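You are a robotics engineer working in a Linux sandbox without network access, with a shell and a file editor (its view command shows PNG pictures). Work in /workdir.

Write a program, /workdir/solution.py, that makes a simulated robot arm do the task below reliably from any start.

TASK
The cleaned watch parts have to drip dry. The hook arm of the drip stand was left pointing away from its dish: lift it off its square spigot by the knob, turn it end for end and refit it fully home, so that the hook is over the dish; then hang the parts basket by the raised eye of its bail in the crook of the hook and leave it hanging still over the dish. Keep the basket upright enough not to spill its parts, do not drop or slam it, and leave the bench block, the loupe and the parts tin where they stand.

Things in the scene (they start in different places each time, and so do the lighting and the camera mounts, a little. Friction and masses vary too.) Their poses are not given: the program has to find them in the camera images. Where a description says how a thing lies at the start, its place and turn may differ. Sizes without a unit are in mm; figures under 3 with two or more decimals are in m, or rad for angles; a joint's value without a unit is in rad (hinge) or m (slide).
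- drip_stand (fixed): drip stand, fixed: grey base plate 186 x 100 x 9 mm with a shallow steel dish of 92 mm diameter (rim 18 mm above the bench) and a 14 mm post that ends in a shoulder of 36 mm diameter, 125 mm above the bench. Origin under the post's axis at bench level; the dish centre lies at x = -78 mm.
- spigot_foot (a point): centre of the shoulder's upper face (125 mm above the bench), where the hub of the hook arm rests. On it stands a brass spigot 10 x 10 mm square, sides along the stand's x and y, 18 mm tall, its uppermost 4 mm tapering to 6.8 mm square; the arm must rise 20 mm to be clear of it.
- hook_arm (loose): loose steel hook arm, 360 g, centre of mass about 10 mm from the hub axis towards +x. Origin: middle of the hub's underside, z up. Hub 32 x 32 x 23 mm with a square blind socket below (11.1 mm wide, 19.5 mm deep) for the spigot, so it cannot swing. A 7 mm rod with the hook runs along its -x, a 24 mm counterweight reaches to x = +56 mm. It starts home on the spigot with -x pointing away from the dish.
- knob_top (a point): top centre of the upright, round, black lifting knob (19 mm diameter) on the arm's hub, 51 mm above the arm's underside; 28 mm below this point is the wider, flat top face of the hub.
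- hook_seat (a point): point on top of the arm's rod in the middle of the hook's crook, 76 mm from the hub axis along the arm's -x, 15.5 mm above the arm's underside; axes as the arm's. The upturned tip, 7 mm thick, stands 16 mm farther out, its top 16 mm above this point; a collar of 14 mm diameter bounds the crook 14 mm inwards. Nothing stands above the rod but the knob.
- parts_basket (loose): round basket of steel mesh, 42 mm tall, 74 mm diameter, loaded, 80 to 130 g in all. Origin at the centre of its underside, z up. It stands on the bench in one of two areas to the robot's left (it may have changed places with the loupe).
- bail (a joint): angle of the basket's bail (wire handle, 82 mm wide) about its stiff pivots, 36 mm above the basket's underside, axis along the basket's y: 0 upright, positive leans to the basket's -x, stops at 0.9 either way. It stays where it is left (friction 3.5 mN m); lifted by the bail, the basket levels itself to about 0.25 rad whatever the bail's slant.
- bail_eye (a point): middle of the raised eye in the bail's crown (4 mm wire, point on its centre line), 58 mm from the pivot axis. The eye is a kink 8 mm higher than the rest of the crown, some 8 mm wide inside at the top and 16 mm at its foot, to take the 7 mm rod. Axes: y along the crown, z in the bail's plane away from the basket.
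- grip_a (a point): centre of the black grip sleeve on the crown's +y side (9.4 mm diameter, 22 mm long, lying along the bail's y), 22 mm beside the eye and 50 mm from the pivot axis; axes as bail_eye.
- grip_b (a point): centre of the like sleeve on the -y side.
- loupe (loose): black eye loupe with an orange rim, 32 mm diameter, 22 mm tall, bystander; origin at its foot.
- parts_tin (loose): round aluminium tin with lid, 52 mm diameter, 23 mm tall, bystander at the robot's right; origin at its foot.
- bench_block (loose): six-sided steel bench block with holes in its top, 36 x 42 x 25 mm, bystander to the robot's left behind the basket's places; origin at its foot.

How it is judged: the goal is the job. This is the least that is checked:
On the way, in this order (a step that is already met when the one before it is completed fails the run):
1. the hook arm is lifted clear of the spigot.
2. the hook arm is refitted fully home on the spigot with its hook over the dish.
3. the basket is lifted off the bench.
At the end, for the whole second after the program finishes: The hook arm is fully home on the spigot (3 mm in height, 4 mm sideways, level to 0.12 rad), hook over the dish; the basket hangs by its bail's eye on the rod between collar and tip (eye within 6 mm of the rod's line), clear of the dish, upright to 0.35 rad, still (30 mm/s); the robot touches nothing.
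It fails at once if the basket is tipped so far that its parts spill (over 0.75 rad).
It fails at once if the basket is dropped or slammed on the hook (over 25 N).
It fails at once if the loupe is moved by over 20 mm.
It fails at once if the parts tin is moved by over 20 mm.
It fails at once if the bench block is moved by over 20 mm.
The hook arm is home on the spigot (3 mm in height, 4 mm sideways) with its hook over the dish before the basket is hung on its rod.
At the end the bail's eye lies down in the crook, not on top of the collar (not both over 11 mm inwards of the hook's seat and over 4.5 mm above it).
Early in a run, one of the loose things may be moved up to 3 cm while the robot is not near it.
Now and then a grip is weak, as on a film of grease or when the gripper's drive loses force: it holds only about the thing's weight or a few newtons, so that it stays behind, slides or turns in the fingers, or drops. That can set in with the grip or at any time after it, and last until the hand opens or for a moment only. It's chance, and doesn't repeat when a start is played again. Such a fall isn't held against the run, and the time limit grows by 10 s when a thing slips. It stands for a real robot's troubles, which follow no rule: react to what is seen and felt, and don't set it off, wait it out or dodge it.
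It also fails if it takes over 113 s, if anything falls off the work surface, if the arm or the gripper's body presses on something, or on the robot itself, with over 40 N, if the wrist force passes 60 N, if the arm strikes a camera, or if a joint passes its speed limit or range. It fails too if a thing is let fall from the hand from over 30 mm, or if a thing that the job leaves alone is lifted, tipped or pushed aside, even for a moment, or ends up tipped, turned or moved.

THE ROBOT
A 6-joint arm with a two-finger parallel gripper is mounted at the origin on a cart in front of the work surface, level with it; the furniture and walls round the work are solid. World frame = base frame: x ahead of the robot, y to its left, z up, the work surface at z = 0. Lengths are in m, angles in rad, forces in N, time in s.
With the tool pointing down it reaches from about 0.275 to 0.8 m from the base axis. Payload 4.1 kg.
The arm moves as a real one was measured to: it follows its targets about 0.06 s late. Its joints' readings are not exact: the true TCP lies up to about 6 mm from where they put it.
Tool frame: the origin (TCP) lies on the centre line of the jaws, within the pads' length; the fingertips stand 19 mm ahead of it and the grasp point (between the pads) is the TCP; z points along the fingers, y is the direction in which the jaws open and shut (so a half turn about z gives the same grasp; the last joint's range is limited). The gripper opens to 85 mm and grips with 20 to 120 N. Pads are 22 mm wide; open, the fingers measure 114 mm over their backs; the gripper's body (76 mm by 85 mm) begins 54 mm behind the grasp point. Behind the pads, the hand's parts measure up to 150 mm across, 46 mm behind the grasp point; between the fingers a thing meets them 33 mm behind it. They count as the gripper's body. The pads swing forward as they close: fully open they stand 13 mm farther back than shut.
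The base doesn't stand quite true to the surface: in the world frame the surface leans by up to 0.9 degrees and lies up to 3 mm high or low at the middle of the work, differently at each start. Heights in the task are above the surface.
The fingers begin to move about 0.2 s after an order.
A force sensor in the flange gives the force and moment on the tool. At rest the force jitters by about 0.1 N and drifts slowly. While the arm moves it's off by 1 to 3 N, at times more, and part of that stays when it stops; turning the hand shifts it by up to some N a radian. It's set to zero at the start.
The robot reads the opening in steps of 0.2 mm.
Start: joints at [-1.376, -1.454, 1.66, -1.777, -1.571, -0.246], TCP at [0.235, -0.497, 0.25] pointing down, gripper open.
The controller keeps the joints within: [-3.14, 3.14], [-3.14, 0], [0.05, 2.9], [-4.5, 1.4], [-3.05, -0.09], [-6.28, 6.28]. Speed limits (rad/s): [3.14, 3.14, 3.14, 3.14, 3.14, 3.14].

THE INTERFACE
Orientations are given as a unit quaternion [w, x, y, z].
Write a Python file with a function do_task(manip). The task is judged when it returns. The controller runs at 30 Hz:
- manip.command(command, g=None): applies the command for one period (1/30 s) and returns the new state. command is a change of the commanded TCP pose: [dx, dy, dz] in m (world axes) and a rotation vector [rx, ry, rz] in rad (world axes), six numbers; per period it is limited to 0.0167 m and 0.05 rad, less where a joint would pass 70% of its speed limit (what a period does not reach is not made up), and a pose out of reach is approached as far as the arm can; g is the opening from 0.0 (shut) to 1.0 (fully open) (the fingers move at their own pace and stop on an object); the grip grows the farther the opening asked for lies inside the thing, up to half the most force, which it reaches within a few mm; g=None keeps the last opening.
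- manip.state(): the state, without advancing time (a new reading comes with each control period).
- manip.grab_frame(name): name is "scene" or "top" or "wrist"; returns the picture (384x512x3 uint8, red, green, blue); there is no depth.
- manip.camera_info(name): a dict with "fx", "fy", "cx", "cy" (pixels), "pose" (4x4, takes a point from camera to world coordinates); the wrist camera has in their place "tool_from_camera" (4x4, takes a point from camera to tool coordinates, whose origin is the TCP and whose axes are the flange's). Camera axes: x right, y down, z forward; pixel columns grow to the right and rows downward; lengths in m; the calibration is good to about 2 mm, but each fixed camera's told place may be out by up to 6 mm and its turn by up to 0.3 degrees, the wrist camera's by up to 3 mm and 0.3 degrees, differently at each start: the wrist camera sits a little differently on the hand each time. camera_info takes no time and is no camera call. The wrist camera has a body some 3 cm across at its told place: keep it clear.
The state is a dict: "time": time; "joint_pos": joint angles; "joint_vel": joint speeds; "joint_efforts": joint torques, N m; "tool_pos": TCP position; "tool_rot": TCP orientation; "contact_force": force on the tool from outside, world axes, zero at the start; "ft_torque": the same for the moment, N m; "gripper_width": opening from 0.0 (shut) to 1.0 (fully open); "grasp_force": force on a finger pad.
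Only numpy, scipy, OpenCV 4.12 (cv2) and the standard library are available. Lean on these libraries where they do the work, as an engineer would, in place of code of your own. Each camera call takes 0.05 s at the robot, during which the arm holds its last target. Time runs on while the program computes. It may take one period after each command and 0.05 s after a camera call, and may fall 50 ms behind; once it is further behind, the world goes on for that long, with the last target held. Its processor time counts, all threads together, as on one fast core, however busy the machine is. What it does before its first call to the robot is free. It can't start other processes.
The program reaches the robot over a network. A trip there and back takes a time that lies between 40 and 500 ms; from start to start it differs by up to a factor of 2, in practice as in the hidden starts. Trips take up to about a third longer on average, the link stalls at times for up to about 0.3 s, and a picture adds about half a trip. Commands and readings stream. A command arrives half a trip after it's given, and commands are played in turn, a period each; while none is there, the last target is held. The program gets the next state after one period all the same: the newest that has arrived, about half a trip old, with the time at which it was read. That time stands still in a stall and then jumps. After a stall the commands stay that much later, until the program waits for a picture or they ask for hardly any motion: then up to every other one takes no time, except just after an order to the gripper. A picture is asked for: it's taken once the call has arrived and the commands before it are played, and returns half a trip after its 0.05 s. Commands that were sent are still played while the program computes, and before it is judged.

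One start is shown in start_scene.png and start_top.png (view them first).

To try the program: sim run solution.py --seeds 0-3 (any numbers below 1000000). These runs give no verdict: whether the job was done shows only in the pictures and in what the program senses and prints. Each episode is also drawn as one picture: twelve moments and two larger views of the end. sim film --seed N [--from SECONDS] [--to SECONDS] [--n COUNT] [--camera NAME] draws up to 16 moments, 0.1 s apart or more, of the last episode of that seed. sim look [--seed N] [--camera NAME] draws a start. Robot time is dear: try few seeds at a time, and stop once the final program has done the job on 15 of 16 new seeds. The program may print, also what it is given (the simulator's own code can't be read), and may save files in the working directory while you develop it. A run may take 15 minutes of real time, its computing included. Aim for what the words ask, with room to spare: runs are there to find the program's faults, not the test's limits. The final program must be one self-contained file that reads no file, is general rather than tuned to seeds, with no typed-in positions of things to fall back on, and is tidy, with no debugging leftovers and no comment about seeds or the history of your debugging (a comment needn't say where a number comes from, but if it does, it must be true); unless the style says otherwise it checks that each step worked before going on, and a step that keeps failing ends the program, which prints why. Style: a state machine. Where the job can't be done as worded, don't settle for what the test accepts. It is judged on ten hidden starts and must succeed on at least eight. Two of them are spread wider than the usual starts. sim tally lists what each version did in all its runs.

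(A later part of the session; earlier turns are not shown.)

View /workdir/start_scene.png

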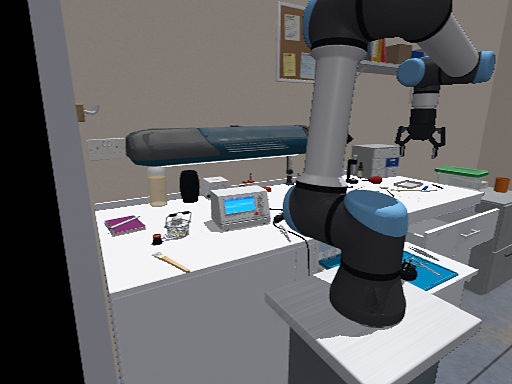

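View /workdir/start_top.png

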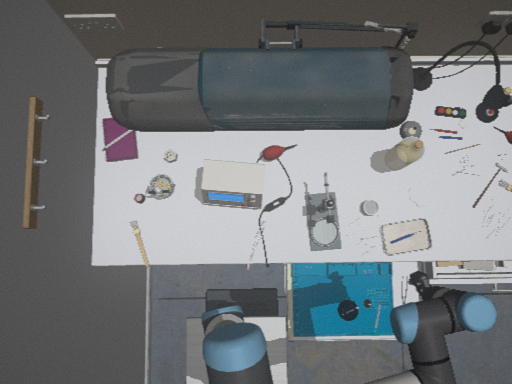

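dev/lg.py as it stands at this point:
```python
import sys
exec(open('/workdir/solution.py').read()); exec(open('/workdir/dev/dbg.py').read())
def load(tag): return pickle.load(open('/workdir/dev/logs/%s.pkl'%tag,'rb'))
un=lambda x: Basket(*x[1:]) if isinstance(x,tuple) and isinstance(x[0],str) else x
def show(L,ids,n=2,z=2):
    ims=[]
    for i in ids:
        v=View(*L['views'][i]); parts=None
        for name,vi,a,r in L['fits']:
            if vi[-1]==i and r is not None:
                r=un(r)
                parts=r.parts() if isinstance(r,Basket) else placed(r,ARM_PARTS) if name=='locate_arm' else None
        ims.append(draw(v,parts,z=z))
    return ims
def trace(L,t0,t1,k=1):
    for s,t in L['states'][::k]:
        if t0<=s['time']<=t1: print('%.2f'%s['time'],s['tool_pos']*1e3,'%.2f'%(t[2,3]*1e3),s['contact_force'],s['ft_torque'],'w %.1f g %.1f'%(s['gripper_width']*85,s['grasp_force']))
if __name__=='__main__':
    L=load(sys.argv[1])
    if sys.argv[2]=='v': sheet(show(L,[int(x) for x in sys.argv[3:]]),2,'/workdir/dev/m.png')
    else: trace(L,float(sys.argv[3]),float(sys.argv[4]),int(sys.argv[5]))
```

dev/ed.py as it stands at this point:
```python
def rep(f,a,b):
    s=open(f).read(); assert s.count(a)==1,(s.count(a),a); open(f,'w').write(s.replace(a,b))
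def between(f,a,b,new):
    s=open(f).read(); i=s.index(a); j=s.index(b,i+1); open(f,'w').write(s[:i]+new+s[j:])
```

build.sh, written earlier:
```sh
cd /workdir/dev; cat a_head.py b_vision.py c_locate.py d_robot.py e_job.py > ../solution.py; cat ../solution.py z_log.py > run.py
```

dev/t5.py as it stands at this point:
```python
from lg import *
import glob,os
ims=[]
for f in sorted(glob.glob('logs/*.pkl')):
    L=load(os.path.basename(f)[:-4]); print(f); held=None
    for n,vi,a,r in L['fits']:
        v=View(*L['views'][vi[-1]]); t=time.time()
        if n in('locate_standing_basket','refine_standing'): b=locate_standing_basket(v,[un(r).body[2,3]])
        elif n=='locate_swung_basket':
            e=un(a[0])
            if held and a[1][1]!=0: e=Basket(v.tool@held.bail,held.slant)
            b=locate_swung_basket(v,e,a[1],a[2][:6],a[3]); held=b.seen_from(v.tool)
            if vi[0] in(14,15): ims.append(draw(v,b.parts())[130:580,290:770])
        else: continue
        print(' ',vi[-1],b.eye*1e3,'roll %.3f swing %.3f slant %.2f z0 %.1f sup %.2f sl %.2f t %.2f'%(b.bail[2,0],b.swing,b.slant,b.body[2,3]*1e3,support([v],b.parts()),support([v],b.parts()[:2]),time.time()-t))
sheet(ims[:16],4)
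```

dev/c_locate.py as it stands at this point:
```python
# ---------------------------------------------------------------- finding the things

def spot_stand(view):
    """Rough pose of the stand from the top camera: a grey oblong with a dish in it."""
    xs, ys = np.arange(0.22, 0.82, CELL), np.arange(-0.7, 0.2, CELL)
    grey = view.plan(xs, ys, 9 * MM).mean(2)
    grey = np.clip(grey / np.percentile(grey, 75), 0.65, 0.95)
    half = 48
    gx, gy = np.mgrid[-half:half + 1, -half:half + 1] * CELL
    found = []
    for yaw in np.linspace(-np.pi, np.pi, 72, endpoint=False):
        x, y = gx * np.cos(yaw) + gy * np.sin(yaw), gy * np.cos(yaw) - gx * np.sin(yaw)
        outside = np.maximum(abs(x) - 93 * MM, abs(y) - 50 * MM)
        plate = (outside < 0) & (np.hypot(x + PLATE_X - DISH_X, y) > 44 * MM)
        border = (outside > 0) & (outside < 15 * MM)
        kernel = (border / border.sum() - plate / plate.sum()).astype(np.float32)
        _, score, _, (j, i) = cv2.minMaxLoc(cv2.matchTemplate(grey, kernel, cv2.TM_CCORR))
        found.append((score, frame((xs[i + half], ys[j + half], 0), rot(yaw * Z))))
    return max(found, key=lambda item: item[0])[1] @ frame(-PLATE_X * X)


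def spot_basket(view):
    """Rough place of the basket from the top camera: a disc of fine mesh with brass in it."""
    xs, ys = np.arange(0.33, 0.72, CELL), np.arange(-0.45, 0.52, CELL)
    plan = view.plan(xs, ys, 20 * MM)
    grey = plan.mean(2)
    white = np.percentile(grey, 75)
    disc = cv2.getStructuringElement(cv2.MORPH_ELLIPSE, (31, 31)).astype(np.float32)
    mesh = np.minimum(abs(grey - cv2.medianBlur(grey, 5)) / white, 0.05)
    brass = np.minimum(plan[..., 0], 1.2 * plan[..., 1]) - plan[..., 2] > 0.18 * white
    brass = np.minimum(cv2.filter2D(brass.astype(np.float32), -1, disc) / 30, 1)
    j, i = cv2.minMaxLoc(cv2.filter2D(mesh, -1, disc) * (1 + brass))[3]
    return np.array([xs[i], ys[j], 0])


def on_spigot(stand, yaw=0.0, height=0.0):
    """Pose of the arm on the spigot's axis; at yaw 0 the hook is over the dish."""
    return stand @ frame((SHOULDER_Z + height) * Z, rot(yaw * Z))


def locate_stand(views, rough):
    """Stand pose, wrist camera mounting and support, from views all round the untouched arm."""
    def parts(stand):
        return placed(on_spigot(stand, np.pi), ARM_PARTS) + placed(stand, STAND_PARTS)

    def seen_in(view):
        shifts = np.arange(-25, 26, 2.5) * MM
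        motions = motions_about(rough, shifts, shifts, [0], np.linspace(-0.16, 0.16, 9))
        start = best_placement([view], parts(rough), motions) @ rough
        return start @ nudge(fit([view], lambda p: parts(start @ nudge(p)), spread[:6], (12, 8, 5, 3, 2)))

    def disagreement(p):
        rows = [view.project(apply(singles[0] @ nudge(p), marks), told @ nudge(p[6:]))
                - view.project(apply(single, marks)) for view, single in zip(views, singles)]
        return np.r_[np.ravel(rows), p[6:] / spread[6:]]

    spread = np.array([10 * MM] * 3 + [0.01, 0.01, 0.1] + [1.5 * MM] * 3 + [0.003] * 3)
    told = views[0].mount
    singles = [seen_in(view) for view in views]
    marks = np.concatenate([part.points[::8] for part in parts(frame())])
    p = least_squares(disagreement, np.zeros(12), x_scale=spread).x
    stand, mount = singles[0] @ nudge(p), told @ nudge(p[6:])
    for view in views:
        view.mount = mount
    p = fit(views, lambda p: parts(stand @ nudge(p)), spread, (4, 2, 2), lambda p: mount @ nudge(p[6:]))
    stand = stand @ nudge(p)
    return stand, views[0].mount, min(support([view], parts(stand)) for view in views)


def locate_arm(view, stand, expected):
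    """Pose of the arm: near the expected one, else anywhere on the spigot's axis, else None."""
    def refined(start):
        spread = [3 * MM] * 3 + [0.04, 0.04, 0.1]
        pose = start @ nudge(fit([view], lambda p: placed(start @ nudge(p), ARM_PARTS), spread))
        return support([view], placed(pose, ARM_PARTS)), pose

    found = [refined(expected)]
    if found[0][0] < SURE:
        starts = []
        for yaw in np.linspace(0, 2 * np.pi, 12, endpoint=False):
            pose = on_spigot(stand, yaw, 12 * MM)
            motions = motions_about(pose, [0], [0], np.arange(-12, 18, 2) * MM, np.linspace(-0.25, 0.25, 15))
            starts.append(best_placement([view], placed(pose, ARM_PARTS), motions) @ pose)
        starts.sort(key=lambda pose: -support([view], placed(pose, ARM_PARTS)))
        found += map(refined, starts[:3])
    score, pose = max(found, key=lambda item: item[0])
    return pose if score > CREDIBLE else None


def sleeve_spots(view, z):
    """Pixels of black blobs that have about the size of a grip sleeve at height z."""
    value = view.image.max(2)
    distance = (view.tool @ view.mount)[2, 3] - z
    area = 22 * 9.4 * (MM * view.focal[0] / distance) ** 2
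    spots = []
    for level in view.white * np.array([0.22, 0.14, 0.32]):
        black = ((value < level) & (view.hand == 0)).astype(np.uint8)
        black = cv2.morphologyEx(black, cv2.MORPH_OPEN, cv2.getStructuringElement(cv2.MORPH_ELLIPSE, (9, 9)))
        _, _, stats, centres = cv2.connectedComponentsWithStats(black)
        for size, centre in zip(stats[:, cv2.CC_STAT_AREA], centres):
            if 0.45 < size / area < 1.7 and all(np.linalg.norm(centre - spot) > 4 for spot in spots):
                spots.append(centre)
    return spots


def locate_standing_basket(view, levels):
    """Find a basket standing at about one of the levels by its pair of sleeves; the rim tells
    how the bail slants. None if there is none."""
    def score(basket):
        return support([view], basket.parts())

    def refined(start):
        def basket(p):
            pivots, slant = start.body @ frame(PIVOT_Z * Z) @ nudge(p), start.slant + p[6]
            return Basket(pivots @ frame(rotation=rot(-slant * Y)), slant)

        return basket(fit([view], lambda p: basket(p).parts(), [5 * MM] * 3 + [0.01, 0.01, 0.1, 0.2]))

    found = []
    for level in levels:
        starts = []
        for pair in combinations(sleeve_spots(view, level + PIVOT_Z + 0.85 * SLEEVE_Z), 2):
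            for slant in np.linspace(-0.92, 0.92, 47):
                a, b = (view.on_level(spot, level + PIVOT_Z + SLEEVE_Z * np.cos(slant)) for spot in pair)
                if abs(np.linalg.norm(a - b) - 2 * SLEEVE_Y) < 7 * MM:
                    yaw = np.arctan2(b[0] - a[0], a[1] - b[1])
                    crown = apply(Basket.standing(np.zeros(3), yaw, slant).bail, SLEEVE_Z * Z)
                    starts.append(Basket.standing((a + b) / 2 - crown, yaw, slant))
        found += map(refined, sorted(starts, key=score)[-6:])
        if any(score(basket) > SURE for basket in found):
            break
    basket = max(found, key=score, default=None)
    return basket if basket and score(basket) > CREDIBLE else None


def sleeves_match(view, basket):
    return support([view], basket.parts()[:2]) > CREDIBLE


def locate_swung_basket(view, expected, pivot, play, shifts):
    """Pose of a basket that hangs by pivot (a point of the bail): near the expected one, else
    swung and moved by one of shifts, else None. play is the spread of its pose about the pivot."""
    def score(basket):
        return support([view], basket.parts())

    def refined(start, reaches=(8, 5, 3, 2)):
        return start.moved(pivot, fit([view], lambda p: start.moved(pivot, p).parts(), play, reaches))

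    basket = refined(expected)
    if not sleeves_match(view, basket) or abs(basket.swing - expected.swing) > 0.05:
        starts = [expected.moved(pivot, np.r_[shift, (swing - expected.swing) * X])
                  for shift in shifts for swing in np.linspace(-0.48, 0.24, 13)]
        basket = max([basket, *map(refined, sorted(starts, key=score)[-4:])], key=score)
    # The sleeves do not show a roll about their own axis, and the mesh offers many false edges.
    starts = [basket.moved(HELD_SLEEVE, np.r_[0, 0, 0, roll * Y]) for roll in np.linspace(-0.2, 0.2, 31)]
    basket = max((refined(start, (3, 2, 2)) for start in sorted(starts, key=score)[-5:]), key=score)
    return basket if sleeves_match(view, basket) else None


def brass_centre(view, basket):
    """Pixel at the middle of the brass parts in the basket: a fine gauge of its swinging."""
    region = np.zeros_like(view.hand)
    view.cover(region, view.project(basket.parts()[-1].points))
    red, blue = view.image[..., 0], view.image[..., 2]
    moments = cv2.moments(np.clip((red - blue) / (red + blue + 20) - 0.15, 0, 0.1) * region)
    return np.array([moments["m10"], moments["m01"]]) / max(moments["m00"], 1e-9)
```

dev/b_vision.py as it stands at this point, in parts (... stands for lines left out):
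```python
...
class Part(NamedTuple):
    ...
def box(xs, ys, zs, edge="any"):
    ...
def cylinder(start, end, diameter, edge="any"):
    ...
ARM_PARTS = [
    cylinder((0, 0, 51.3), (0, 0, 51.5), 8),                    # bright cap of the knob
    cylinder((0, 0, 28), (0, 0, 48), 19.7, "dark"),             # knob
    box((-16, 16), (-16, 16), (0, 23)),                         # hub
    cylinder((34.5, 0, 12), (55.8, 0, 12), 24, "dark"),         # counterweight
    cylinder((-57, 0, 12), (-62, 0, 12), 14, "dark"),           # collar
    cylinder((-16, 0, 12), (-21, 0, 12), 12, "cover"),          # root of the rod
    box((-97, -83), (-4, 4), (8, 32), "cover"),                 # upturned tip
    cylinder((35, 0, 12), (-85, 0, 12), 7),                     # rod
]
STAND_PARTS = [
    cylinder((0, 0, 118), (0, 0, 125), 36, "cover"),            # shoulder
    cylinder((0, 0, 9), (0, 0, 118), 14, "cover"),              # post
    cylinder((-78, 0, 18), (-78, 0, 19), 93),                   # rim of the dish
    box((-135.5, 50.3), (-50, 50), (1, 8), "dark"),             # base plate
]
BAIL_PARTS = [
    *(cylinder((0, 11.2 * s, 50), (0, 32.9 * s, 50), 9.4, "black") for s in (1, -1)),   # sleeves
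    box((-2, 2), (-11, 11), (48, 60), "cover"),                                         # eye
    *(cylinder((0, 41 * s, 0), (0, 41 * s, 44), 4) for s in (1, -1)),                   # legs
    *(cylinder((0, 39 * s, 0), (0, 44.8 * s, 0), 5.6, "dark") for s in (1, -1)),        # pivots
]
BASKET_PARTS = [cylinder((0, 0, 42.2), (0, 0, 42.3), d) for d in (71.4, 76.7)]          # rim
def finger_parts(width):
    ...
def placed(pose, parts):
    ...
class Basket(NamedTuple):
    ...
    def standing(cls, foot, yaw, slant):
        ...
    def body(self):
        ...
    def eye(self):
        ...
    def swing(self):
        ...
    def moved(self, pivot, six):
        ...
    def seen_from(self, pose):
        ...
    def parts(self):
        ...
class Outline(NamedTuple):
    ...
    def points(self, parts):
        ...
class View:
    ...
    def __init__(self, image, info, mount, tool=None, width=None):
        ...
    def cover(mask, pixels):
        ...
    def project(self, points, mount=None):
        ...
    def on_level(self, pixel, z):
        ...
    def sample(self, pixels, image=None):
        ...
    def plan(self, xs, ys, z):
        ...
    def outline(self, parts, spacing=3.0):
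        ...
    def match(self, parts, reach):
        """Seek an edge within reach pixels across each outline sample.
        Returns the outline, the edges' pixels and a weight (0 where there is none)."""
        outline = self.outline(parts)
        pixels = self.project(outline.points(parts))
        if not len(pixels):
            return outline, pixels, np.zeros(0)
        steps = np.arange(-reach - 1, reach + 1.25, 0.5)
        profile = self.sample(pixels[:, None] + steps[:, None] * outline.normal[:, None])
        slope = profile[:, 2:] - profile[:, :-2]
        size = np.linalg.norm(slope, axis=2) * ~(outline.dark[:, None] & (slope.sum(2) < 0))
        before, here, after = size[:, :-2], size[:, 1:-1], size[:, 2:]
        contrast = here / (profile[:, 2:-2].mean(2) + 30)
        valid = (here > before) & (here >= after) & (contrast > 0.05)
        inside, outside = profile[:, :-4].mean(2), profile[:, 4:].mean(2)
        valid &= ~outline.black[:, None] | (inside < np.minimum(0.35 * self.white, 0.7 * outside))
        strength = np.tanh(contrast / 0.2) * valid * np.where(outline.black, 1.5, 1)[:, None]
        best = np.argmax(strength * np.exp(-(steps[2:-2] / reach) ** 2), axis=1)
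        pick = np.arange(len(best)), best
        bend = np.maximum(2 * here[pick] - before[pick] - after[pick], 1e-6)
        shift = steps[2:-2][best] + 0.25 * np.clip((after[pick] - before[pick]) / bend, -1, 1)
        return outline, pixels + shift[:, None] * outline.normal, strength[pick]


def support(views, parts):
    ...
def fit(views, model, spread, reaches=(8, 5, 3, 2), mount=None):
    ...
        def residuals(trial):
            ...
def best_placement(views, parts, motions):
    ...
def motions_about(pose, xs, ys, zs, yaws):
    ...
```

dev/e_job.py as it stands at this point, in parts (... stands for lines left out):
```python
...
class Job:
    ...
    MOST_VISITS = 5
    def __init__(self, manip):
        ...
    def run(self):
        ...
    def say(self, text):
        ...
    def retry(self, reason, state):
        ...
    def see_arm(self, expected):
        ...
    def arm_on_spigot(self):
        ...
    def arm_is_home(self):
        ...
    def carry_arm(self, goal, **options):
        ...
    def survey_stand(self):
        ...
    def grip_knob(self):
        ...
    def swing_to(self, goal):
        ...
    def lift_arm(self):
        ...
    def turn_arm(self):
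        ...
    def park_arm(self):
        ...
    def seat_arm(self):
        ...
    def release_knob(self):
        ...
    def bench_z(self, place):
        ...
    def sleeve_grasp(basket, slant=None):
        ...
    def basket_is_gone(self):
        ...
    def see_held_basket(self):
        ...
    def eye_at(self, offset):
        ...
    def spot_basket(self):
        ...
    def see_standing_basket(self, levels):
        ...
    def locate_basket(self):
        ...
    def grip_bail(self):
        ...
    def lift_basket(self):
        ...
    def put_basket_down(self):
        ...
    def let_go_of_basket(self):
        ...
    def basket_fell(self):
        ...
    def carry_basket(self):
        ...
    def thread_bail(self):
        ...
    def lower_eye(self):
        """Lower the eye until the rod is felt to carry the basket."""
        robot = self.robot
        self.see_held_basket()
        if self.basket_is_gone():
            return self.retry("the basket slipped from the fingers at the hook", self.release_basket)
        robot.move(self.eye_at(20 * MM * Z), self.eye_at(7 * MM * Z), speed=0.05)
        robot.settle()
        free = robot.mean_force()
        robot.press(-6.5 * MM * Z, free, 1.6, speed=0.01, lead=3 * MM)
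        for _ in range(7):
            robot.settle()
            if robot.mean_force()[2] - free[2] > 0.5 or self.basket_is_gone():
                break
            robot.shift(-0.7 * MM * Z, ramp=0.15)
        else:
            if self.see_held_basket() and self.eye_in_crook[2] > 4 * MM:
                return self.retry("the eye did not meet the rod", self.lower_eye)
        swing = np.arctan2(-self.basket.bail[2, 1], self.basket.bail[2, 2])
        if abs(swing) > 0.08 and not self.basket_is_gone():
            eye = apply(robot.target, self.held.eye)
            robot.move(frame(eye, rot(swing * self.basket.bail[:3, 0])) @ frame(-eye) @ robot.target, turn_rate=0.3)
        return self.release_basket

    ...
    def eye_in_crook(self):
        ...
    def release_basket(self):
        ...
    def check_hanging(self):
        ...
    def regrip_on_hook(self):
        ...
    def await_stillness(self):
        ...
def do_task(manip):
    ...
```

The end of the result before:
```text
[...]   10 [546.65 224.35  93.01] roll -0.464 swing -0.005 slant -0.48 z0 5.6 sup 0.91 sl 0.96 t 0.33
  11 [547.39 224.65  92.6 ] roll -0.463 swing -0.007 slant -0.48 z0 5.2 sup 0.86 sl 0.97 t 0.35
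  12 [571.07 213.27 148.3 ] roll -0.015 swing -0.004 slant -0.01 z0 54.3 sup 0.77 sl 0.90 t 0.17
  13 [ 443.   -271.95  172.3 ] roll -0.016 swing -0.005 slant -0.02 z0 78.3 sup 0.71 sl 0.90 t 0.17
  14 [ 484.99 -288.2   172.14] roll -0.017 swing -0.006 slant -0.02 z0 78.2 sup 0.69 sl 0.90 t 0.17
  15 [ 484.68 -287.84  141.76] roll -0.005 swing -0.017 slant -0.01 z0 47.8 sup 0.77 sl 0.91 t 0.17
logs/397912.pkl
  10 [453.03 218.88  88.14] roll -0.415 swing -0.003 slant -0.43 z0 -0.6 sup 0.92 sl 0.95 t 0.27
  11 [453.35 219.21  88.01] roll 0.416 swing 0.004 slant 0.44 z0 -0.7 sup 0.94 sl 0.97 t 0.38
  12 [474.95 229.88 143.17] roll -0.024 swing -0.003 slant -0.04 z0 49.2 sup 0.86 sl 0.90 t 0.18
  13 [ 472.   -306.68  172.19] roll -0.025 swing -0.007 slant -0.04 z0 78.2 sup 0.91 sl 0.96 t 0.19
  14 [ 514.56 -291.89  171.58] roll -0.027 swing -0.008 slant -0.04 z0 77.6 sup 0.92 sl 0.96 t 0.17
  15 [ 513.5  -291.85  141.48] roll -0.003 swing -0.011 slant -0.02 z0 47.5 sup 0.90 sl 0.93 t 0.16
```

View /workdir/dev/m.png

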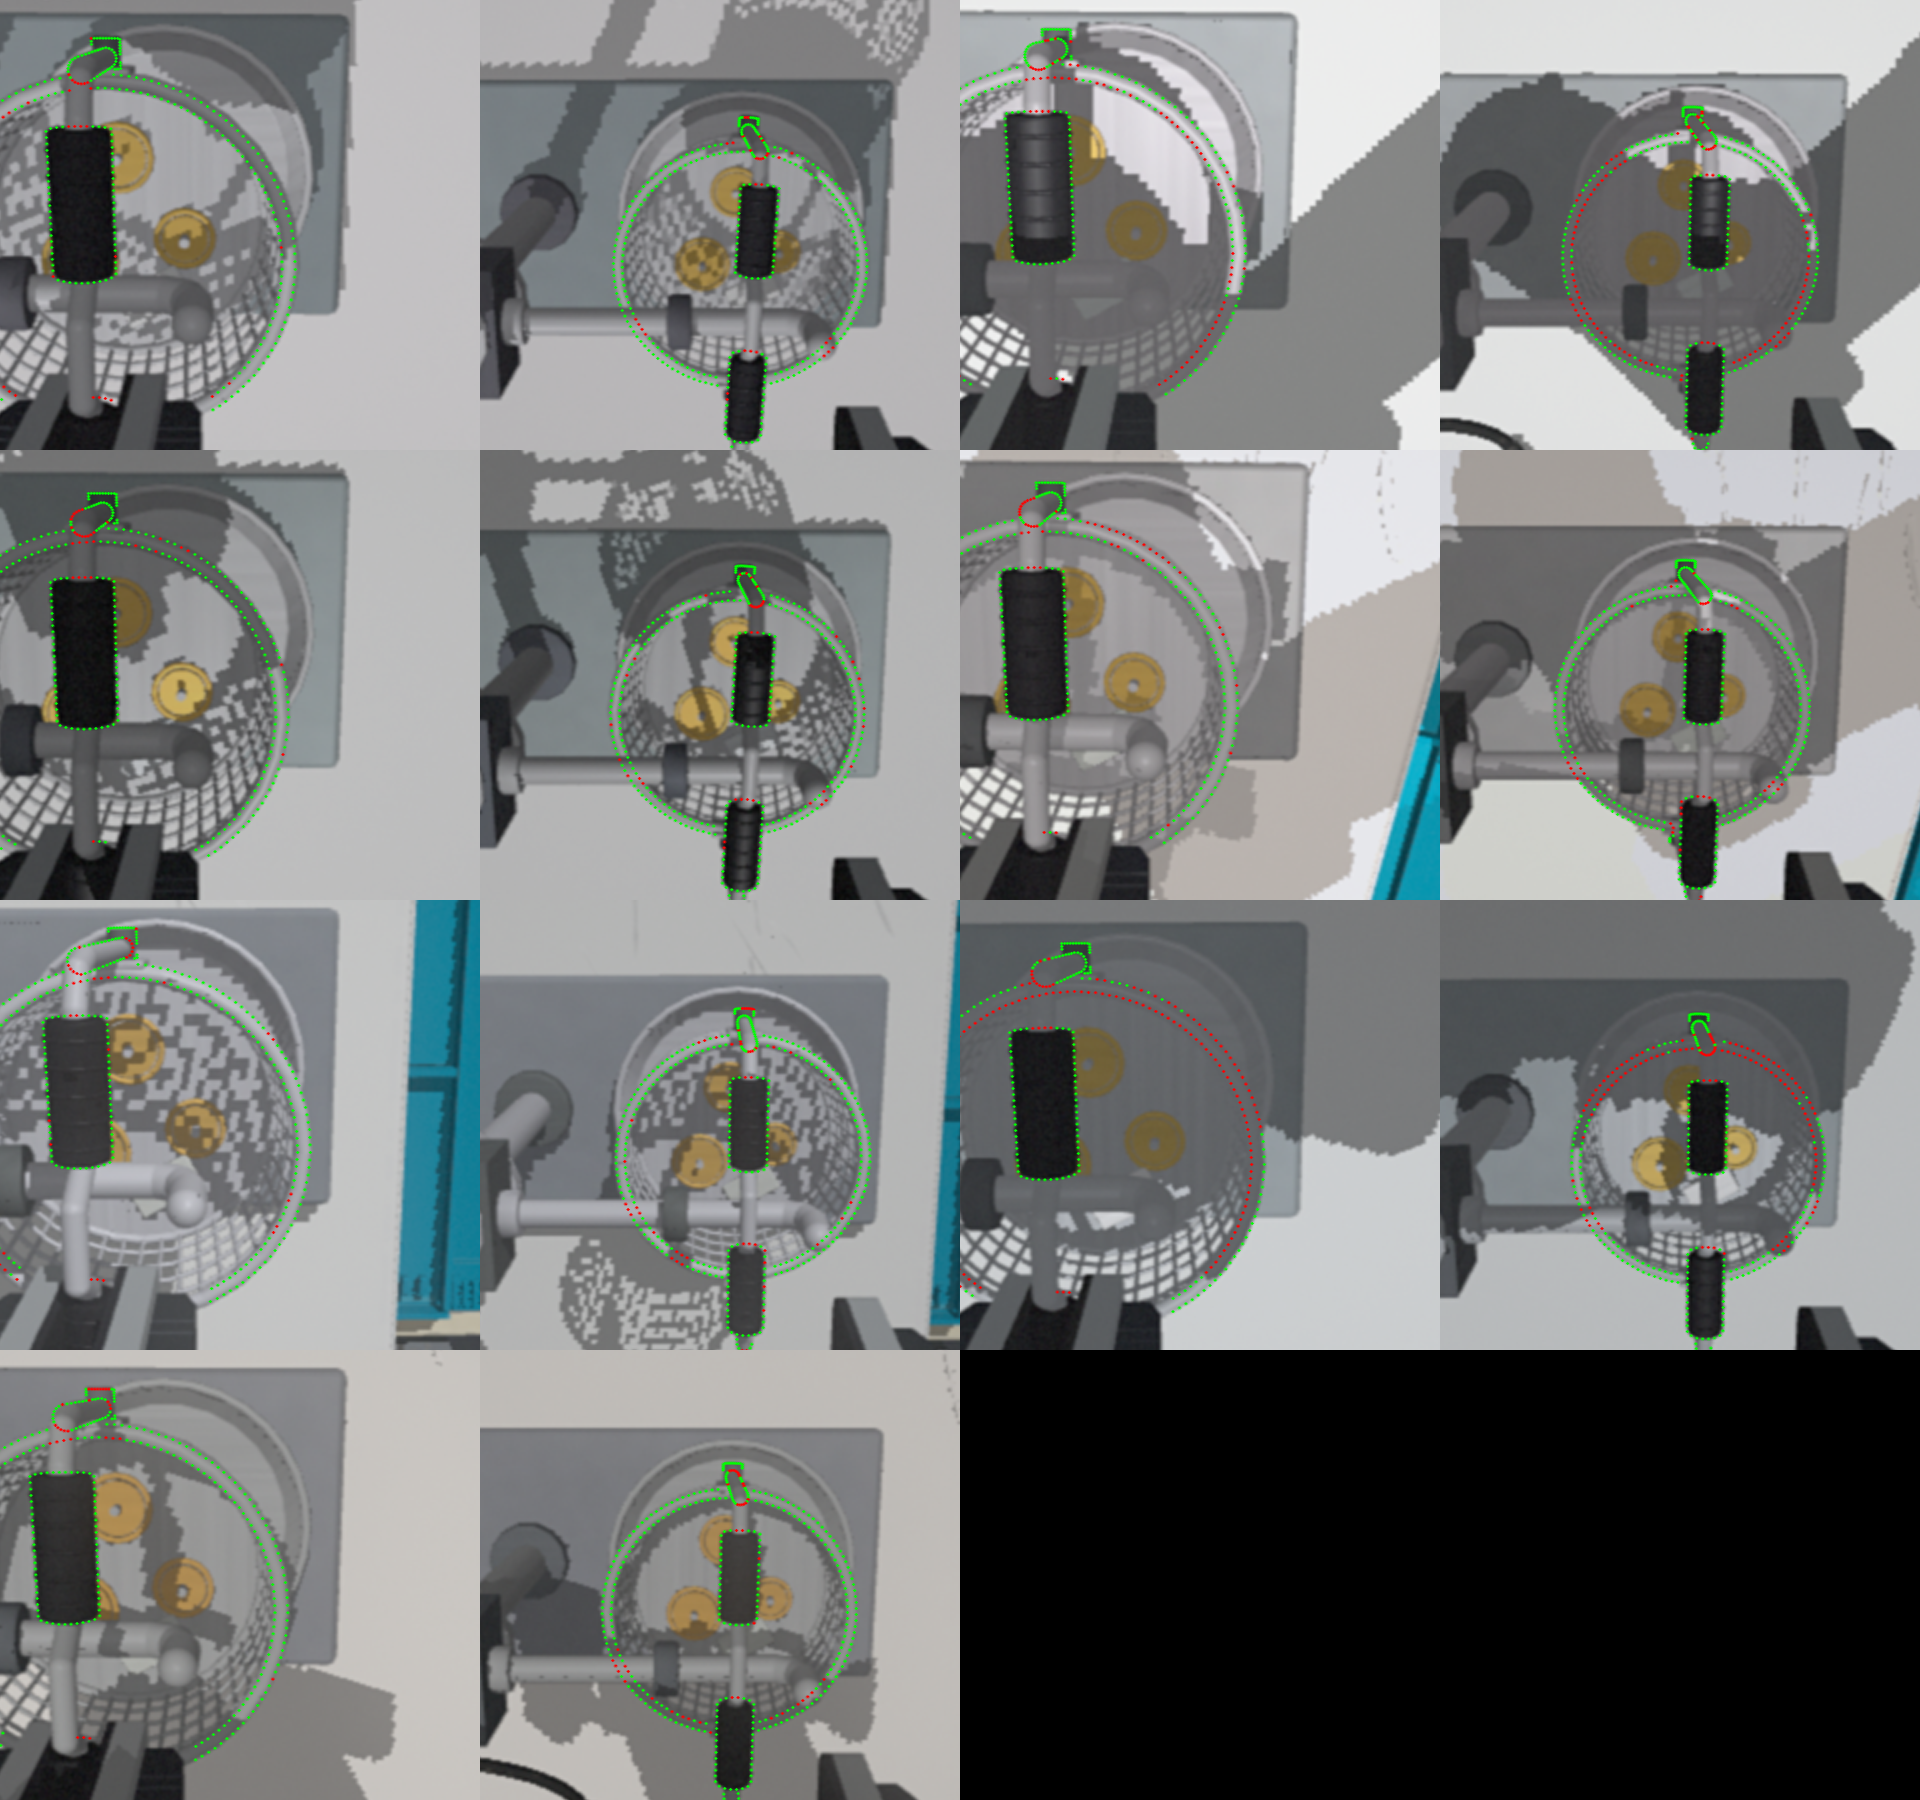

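```bash
cd /workdir/dev; cat > t6.py <<'E'
from lg import *
import glob,os
for f in sorted(glob.glob('logs/*.pkl')):
    L=load(os.path.basename(f)[:-4]); o=[]
    for n,vi,a,r in L['fits']:
        if isinstance(un(r),Basket):
            v=View(*L['views'][vi[-1]]); P=apply(un(r).bail,[(0,s*y,.05) for s in ((1,) if v.hand.mean()>.2 else (1,-1)) for y in np.linspace(.016,.028,5)])
            o.append(np.percentile(v.sample(v.project(P)[None]).max(2),80)/v.white)
    print(f,np.array(o))
E
python3 t6.py
python3 - <<'E'
from ed import *
rep('c_locate.py',"[0.22, 0.14, 0.32]","[0.22, 0.14, 0.3, 0.38, 0.46, 0.54]")
rep('b_vision.py',"np.minimum(0.35 * self.white, 0.7 * outside)","np.minimum(0.45 * self.white, 0.7 * outside)")
rep('e_job.py',"        swing = np.arctan2(-self.basket.bail[2, 1], self.basket.bail[2, 2])\n        if abs(swing)","        if abs(self.basket.swing)")
rep('e_job.py',"            robot.move(frame(eye, rot(swing * self.basket.bail[:3, 0])) @ frame(-eye) @ robot.target, turn_rate=0.3)","            levelling = frame(eye, rot(-self.basket.swing * self.basket.bail[:3, 0])) @ frame(-eye)\n            robot.move(levelling @ robot.target, turn_rate=0.3)")
E
sh build.sh; OPENBLAS_NUM_THREADS=1 python3 t5.py | grep -E " 1[01] "
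cat > go.sh <<'E'
cd /workdir; sim run ${2:-dev/run.py} --seeds $1 > dev/out.txt; cat dev/out.txt >> dev/all.txt
python3 - <<'P'
import re
t=open('/workdir/dev/out.txt').read()
for b in re.split(r'(?m)^(?=seed \d+: )',t):
    L=[l.strip() for l in b.splitlines() if 'drawn' not in l and 'printed' not in l]
    odd='done:' not in b or re.search(r' s    \w',b)
    sw=[l for l in L if 'swung' in l]
    for l in L:
        if odd or re.match(r'seed|peaks|tag|\. stand|\[',l) or l in sw[-2:] or 'done' in l: print(l.replace('(forces smoothed over 0.04 s; joint_speed as a share of its limit)',''))
P
E
sh go.sh 100-105
```

```text
logs/349433.pkl [0.08 0.09 0.05 0.08 0.06 0.11]
logs/360181.pkl [0.11 0.19 0.26 0.27 0.27 0.23]
logs/362636.pkl [0.17 0.19 0.18 0.07 0.08 0.21]
logs/363219.pkl [0.18 0.07 0.07 0.1  0.09 0.08]
logs/373922.pkl [0.22 0.2  0.17 0.19 0.17 0.22]
logs/380797.pkl [0.12 0.04 0.05 0.07 0.07 0.13]
logs/397912.pkl [0.18 0.2  0.13 0.13 0.13 0.21]
  10 [602.54 234.21  81.61] roll -0.469 swing 0.002 slant -0.49 z0 -5.6 sup 0.93 sl 0.95 t 0.28
  11 [603.47 233.88  81.47] roll -0.454 swing 0.009 slant -0.49 z0 -6.2 sup 0.85 sl 0.96 t 0.27
  10 [512.99 190.74  86.6 ] roll -0.507 swing 0.001 slant -0.53 z0 0.6 sup 0.91 sl 0.99 t 0.28
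  11 [513.91 190.82  85.65] roll 0.511 swing 0.003 slant 0.54 z0 -0.2 sup 0.87 sl 0.96 t 0.42
  10 [496.33 392.77  89.69] roll -0.513 swing -0.012 slant -0.54 z0 3.9 sup 0.94 sl 0.96 t 0.39
  11 [497.23 393.16  88.77] roll -0.516 swing -0.013 slant -0.55 z0 3.1 sup 0.92 sl 0.93 t 0.50
  10 [406.77 247.16  87.41] roll 0.476 swing -0.005 slant 0.50 z0 0.4 sup 0.98 sl 0.99 t 0.33
  11 [407.46 247.44  86.56] roll -0.478 swing 0.002 slant -0.50 z0 -0.4 sup 0.94 sl 0.95 t 0.28
  10 [530.5  291.86  88.34] roll 0.325 swing 0.009 slant 0.33 z0 -2.5 sup 0.89 sl 0.95 t 0.39
  11 [531.12 292.92  87.92] roll -0.292 swing -0.003 slant -0.30 z0 -3.5 sup 0.84 sl 0.97 t 0.48
  10 [546.65 224.35  93.01] roll -0.464 swing -0.005 slant -0.48 z0 5.6 sup 0.91 sl 0.96 t 0.36
  11 [547.39 224.65  92.6 ] roll -0.463 swing -0.006 slant -0.48 z0 5.2 sup 0.86 sl 0.97 t 0.39
  10 [453.03 218.88  88.14] roll -0.415 swing -0.003 slant -0.43 z0 -0.6 sup 0.92 sl 0.95 t 0.34
  11 [453.35 219.22  88.  ] roll 0.416 swing 0.004 slant 0.44 z0 -0.7 sup 0.94 sl 0.97 t 0.75
seed 100: stopped at 29.02 s: the arm or the gripper's body pressed on something with over 40 N (arm wrist2 on hook_rail_c0) (29.02 s, 0.5 s of it while the program computed)
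peaks : {'wrist_N': 12.55, 'joint_speed': 0.41}
tag 361009
0.0 s  survey_stand
. stand [1, 2, 3] [ 498.6 -296.4   -0.7] [  -1.7   12.4 -352.7] rough [ -5.7 -10.8] 0.00 cam [ 2.8  0.8 -0. ] sup 0.93 seat [ 429.  -270.2  140.7]
7.0 s  grip_knob
. arm [4] [ 0.2 -0.4 -0.1] yaw -3.139 up [-0.005 -0.003] sup 0.92
10.2 s  lift_arm
. arm [5] [ 0.1 -0.3 24.6] yaw -3.139 up [-0.005 -0.004] sup 0.91
12.0 s  turn_arm
. arm [6] [-0.3  0.  24.7] yaw 0.001 up [ 0.002 -0.   ] sup 0.91
15.9 s  seat_arm
. arm [7] [-0.1 -0.1 -0.1] yaw 0.000 up [0.002 0.002] sup 0.90
21.0 s  release_knob
. arm [8] [-0.3  0.2 -0.1] yaw 0.001 up [0.002 0.002] sup 0.94
23.4 s  spot_basket
23.4 s  locate_basket
. standing_basket [10] eye [454.2 415.8  86.9] yaw -3.118 up [-0.45 -0.01] slant -0.47 z0 -0.8 sup 0.93
seed 101: ran (48.76 s, 1.54 s of it while the program computed)
peaks : {'wrist_N': 10.48, 'joint_speed': 0.4}
tag 339889
. stand [1, 2, 3] [ 528.8 -355.9   -0.2] [ -5.  -10.3  46.8] rough [-0.8 -4.1] -0.05 cam [2.  0.2 0. ] sup 0.94 seat [ 451.4 -358.8  139.5]
. standing_basket [10] eye [515.3 212.6  88.1] yaw -2.859 up [-0.32 -0.08] slant -0.34 z0 -2.6 sup 0.98
. standing_basket [11] eye [516.2 213.   87.2] yaw -2.859 up [-0.32 -0.08] slant -0.34 z0 -3.4 sup 0.91
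. swung_basket [14] eye [ 450.9 -358.2  169.9] yaw -3.095 up [-0.    0.01] slant -0.00 z0 75.9 sup 0.87
. swung_basket [15] eye [ 450.1 -358.5  140. ] yaw -3.092 up [-0.01 -0.01] slant -0.00 z0 46.0 sup 0.93
[268.7 185.6][268.5 185.5][268.5 185.5][268.5 185.4][268.5 185.4]  47.3 s  done: the basket hangs still on the hook, over the dish
seed 102: ran (50.47 s, 2.3 s of it while the program computed)
peaks : {'wrist_N': 11.15, 'joint_speed': 0.4}
tag 385918
. stand [1, 2, 3] [ 527.4 -288.1   -7.4] [   9.5    4.4 -157.5] rough [4.9 0.6] -0.02 cam [-0.2  1.1 -0. ] sup 0.94 seat [ 452.9 -277.6  133.4]
. standing_basket [10] eye [479.  195.7  86.7] yaw -2.941 up [-0.35 -0.08] slant -0.37 z0 -3.6 sup 0.97
. standing_basket [11] eye [479.6 195.7  87.5] yaw -2.942 up [-0.34 -0.08] slant -0.35 z0 -2.8 sup 0.90
. swung_basket [14] eye [ 452.8 -277.5  164.1] yaw 2.984 up [-0.02 -0.01] slant -0.08 z0 70.2 sup 0.74
. swung_basket [15] eye [ 452.2 -277.3  134.4] yaw 2.939 up [-0.03 -0.01] slant -0.03 z0 40.4 sup 0.87
[268.1 181.8][268.2 181.9][268.3 182. ][268.3 182.3][268.3 182.2]  48.9 s  done: the basket hangs still on the hook, over the dish
seed 103: ran (51.68 s, 1.47 s of it while the program computed)
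peaks : {'wrist_N': 10.77, 'joint_speed': 0.42}
tag 356578
. stand [1, 2, 3] [ 560.1 -304.3   -3.5] [  1.6  -2.9 261.4] rough [-1.1 10.4] 0.00 cam [ 1.8 -0.9 -0. ] sup 0.95 seat [ 486.3 -324.2  136.7]
. standing_basket [10] eye [422.4 203.2  87.8] yaw -2.877 up [-0.31 -0.08] slant -0.33 z0 -3.2 sup 0.88
. standing_basket [11] eye [423.  203.3  87.8] yaw -2.878 up [-0.3  -0.08] slant -0.31 z0 -3.3 sup 0.90
. swung_basket [14] eye [ 485.9 -323.9  167.2] yaw -2.881 up [-0.02 -0.01] slant -0.08 z0 73.3 sup 0.86
. swung_basket [15] eye [ 485.6 -323.9  138.4] yaw -2.895 up [-0.03 -0.01] slant -0.02 z0 44.4 sup 0.90
[270.3 184.6][270.4 184.6][270.3 184.6][270.2 184.4][270.2 184.5]  50.1 s  done: the basket hangs still on the hook, over the dish
seed 104: ran (50.18 s, 1.39 s of it while the program computed)
peaks : {'wrist_N': 11.59, 'joint_speed': 0.41}
tag 365703
. stand [1, 2, 3] [ 493.1 -353.    -2.8] [   8.    12.8 -287.3] rough [-6.5  1.8] 0.03 cam [ 2.4  1.4 -0. ] sup 0.94 seat [ 421.8 -332.8  138.8]
. standing_basket [10] eye [450.2 370.1  92.7] yaw 0.284 up [-0.36 -0.11] slant 0.39 z0 3.0 sup 0.87
. standing_basket [11] eye [450.7 370.4  92.4] yaw 0.283 up [-0.36 -0.11] slant 0.40 z0 2.7 sup 0.93
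. swung_basket [14] eye [ 422.  -332.7  169.4] yaw 2.854 up [-0.01 -0.01] slant -0.04 z0 75.4 sup 0.84
. swung_basket [15] eye [ 421.  -332.2  139.7] yaw 2.839 up [-0.   -0.01] slant -0.01 z0 45.7 sup 0.83
[266.9 184.8][266.9 184.8][266.9 184.9][267.1 185.2][266.9 185.1]  48.6 s  done: the basket hangs still on the hook, over the dish
seed 105: ran (55.31 s, 1.57 s of it while the program computed)
peaks : {'wrist_N': 10.95, 'joint_speed': 0.4}
tag 377257
. stand [1, 2, 3] [ 546.5 -349.     2.6] [-0.2 11.3  1.9] rough [1.5 6.5] -0.00 cam [ 0.4 -2.3 -0. ] sup 0.96 seat [ 472.1 -349.1  143.9]
. standing_basket [10] eye [569.1 203.3  89.3] yaw -2.794 up [-0.42 -0.15] slant -0.48 z0 1.5 sup 0.99
. standing_basket [11] eye [569.6 203.4  90.1] yaw -2.796 up [-0.42 -0.15] slant -0.46 z0 2.2 sup 0.94
. swung_basket [14] eye [ 472.2 -348.7  174.4] yaw -3.140 up [-0.01  0.  ] slant -0.03 z0 80.4 sup 0.88
. swung_basket [15] eye [ 471.5 -348.6  144.9] yaw -3.140 up [-0.01 -0.  ] slant -0.01 z0 50.9 sup 0.90
[271.  182.1][271.  182.1][271. 182.][271. 182.][271. 182.]  53.7 s  done: the basket hangs still on the hook, over the dish
```

View /workdir/pics/look_8.png

```bash
cd /workdir; cp $(ls -t pics/film_*_100.png | head -1) dev/m2.png; python3 dev/lg.py 361009 t 26.6 29.1 4; cd dev; cat > t7.py <<'E'
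from lg import *
import glob,os
ims=[]
for f in sorted(glob.glob('logs/*.pkl')):
    L=load(os.path.basename(f)[:-4]); v=View(*L['views'][0]); print(f,v.mount[:3,3]*1e3)
    ims.append(cv2.resize(L['views'][0][0][50:290,:110,::-1],None,fx=2.5,fy=2.5,interpolation=cv2.INTER_CUBIC))
sheet(ims,7)
print(load(361009)['states'][-1])
E
python3 t7.py
```

View /workdir/dev/m2.png

View /workdir/dev/m.png

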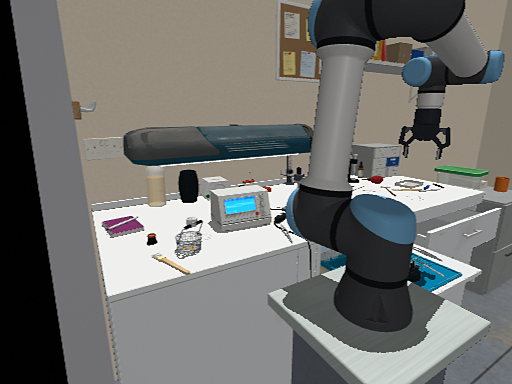

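```text
26.63 [477.68 328.53 214.92] 214.96 [-2.06  2.22 -1.  ] [0.03 0.04 0.02] w 85.0 g 0.0
26.77 [476.24 368.1  215.  ] 214.96 [-2.56  3.83  1.25] [0.08 0.03 0.02] w 85.0 g 0.0
27.75 [475.01 400.   214.97] 214.66 [-3.05  1.7  -0.01] [0.02 0.02 0.05] w 85.0 g 0.0
27.81 [475.01 400.   214.93] 209.22 [-3.05  1.91  0.24] [0.02 0.06 0.04] w 85.0 g 0.0
28.03 [475.02 400.01 214.96] 198.62 [-3.08  1.71  0.1 ] [0.01 0.03 0.02] w 85.0 g 0.0
28.15 [475.01 400.05 214.89] 187.73 [-3.07  1.55  0.42] [0.   0.02 0.02] w 85.0 g 0.0
28.25 [474.63 401.04 213.2 ] 176.84 [-3.02  1.72  0.97] [-0.01 -0.    0.03] w 84.5 g 0.0
28.42 [471.81 407.01 201.99] 165.95 [-2.48  1.7  -0.28] [0.01 0.02 0.04] w 62.5 g 0.0
28.54 [469.39 412.14 192.35] 155.06 [-2.81  0.94  0.33] [0.03 0.02 0.02] w 60.0 g 0.0
28.69 [466.27 418.7  180.05] 146.15 [-2.27  0.39  0.47] [0.   0.01 0.  ] w 60.0 g 0.0
28.81 [463.88 423.83 170.52] 144.17 [-1.25  0.58 -0.67] [-0.01  0.03  0.02] w 60.0 g 0.0
logs/339889.pkl [ 339.89  -33.3  1451.81]
logs/349433.pkl [ 349.43  -47.35 1419.37]
logs/356578.pkl [ 356.58  -67.73 1441.24]
logs/360181.pkl [ 360.18  -65.45 1444.26]
logs/361009.pkl [ 361.01  -47.8  1441.46]
logs/362636.pkl [ 362.64  -73.9  1452.96]
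logs/363219.pkl [ 363.22  -44.6  1444.28]
logs/365703.pkl [ 365.7   -84.13 1418.27]
logs/373922.pkl [ 373.92  -32.7  1448.67]
logs/377257.pkl [ 377.26  -34.89 1448.51]
logs/380797.pkl [ 380.8   -52.52 1432.49]
logs/385918.pkl [ 385.92  -71.57 1448.03]
logs/397912.pkl [ 397.91  -50.08 1426.78]
({'time': 28.8083, 'joint_pos': array([ 0.53, -1.22,  1.58, -1.93, -1.57,  2.46]), 'joint_vel': array([ 0.08,  0.1 ,  0.08, -0.18,  0.  , -1.12]), 'joint_efforts': array([ -0.55, -37.37, -22.2 ,  -2.46,  -0.  ,   0.36]), 'tool_pos': array([0.46, 0.42, 0.17]), 'tool_rot': array([ 0.  , -0.57,  0.82, -0.  ]), 'contact_force': array([-1.25,  0.58, -0.67]), 'ft_torque': array([-0.01,  0.03,  0.02]), 'grasp_force': 0.0, 'gripper_width': 0.7062060889929742}, array([[ 0.02, -1.  , -0.  ,  0.46],
       [-1.  , -0.02, -0.  ,  0.44],
       [-0.  ,  0.  , -1.  ,  0.14],
       [ 0.  ,  0.  ,  0.  ,  1.  ]]))
```

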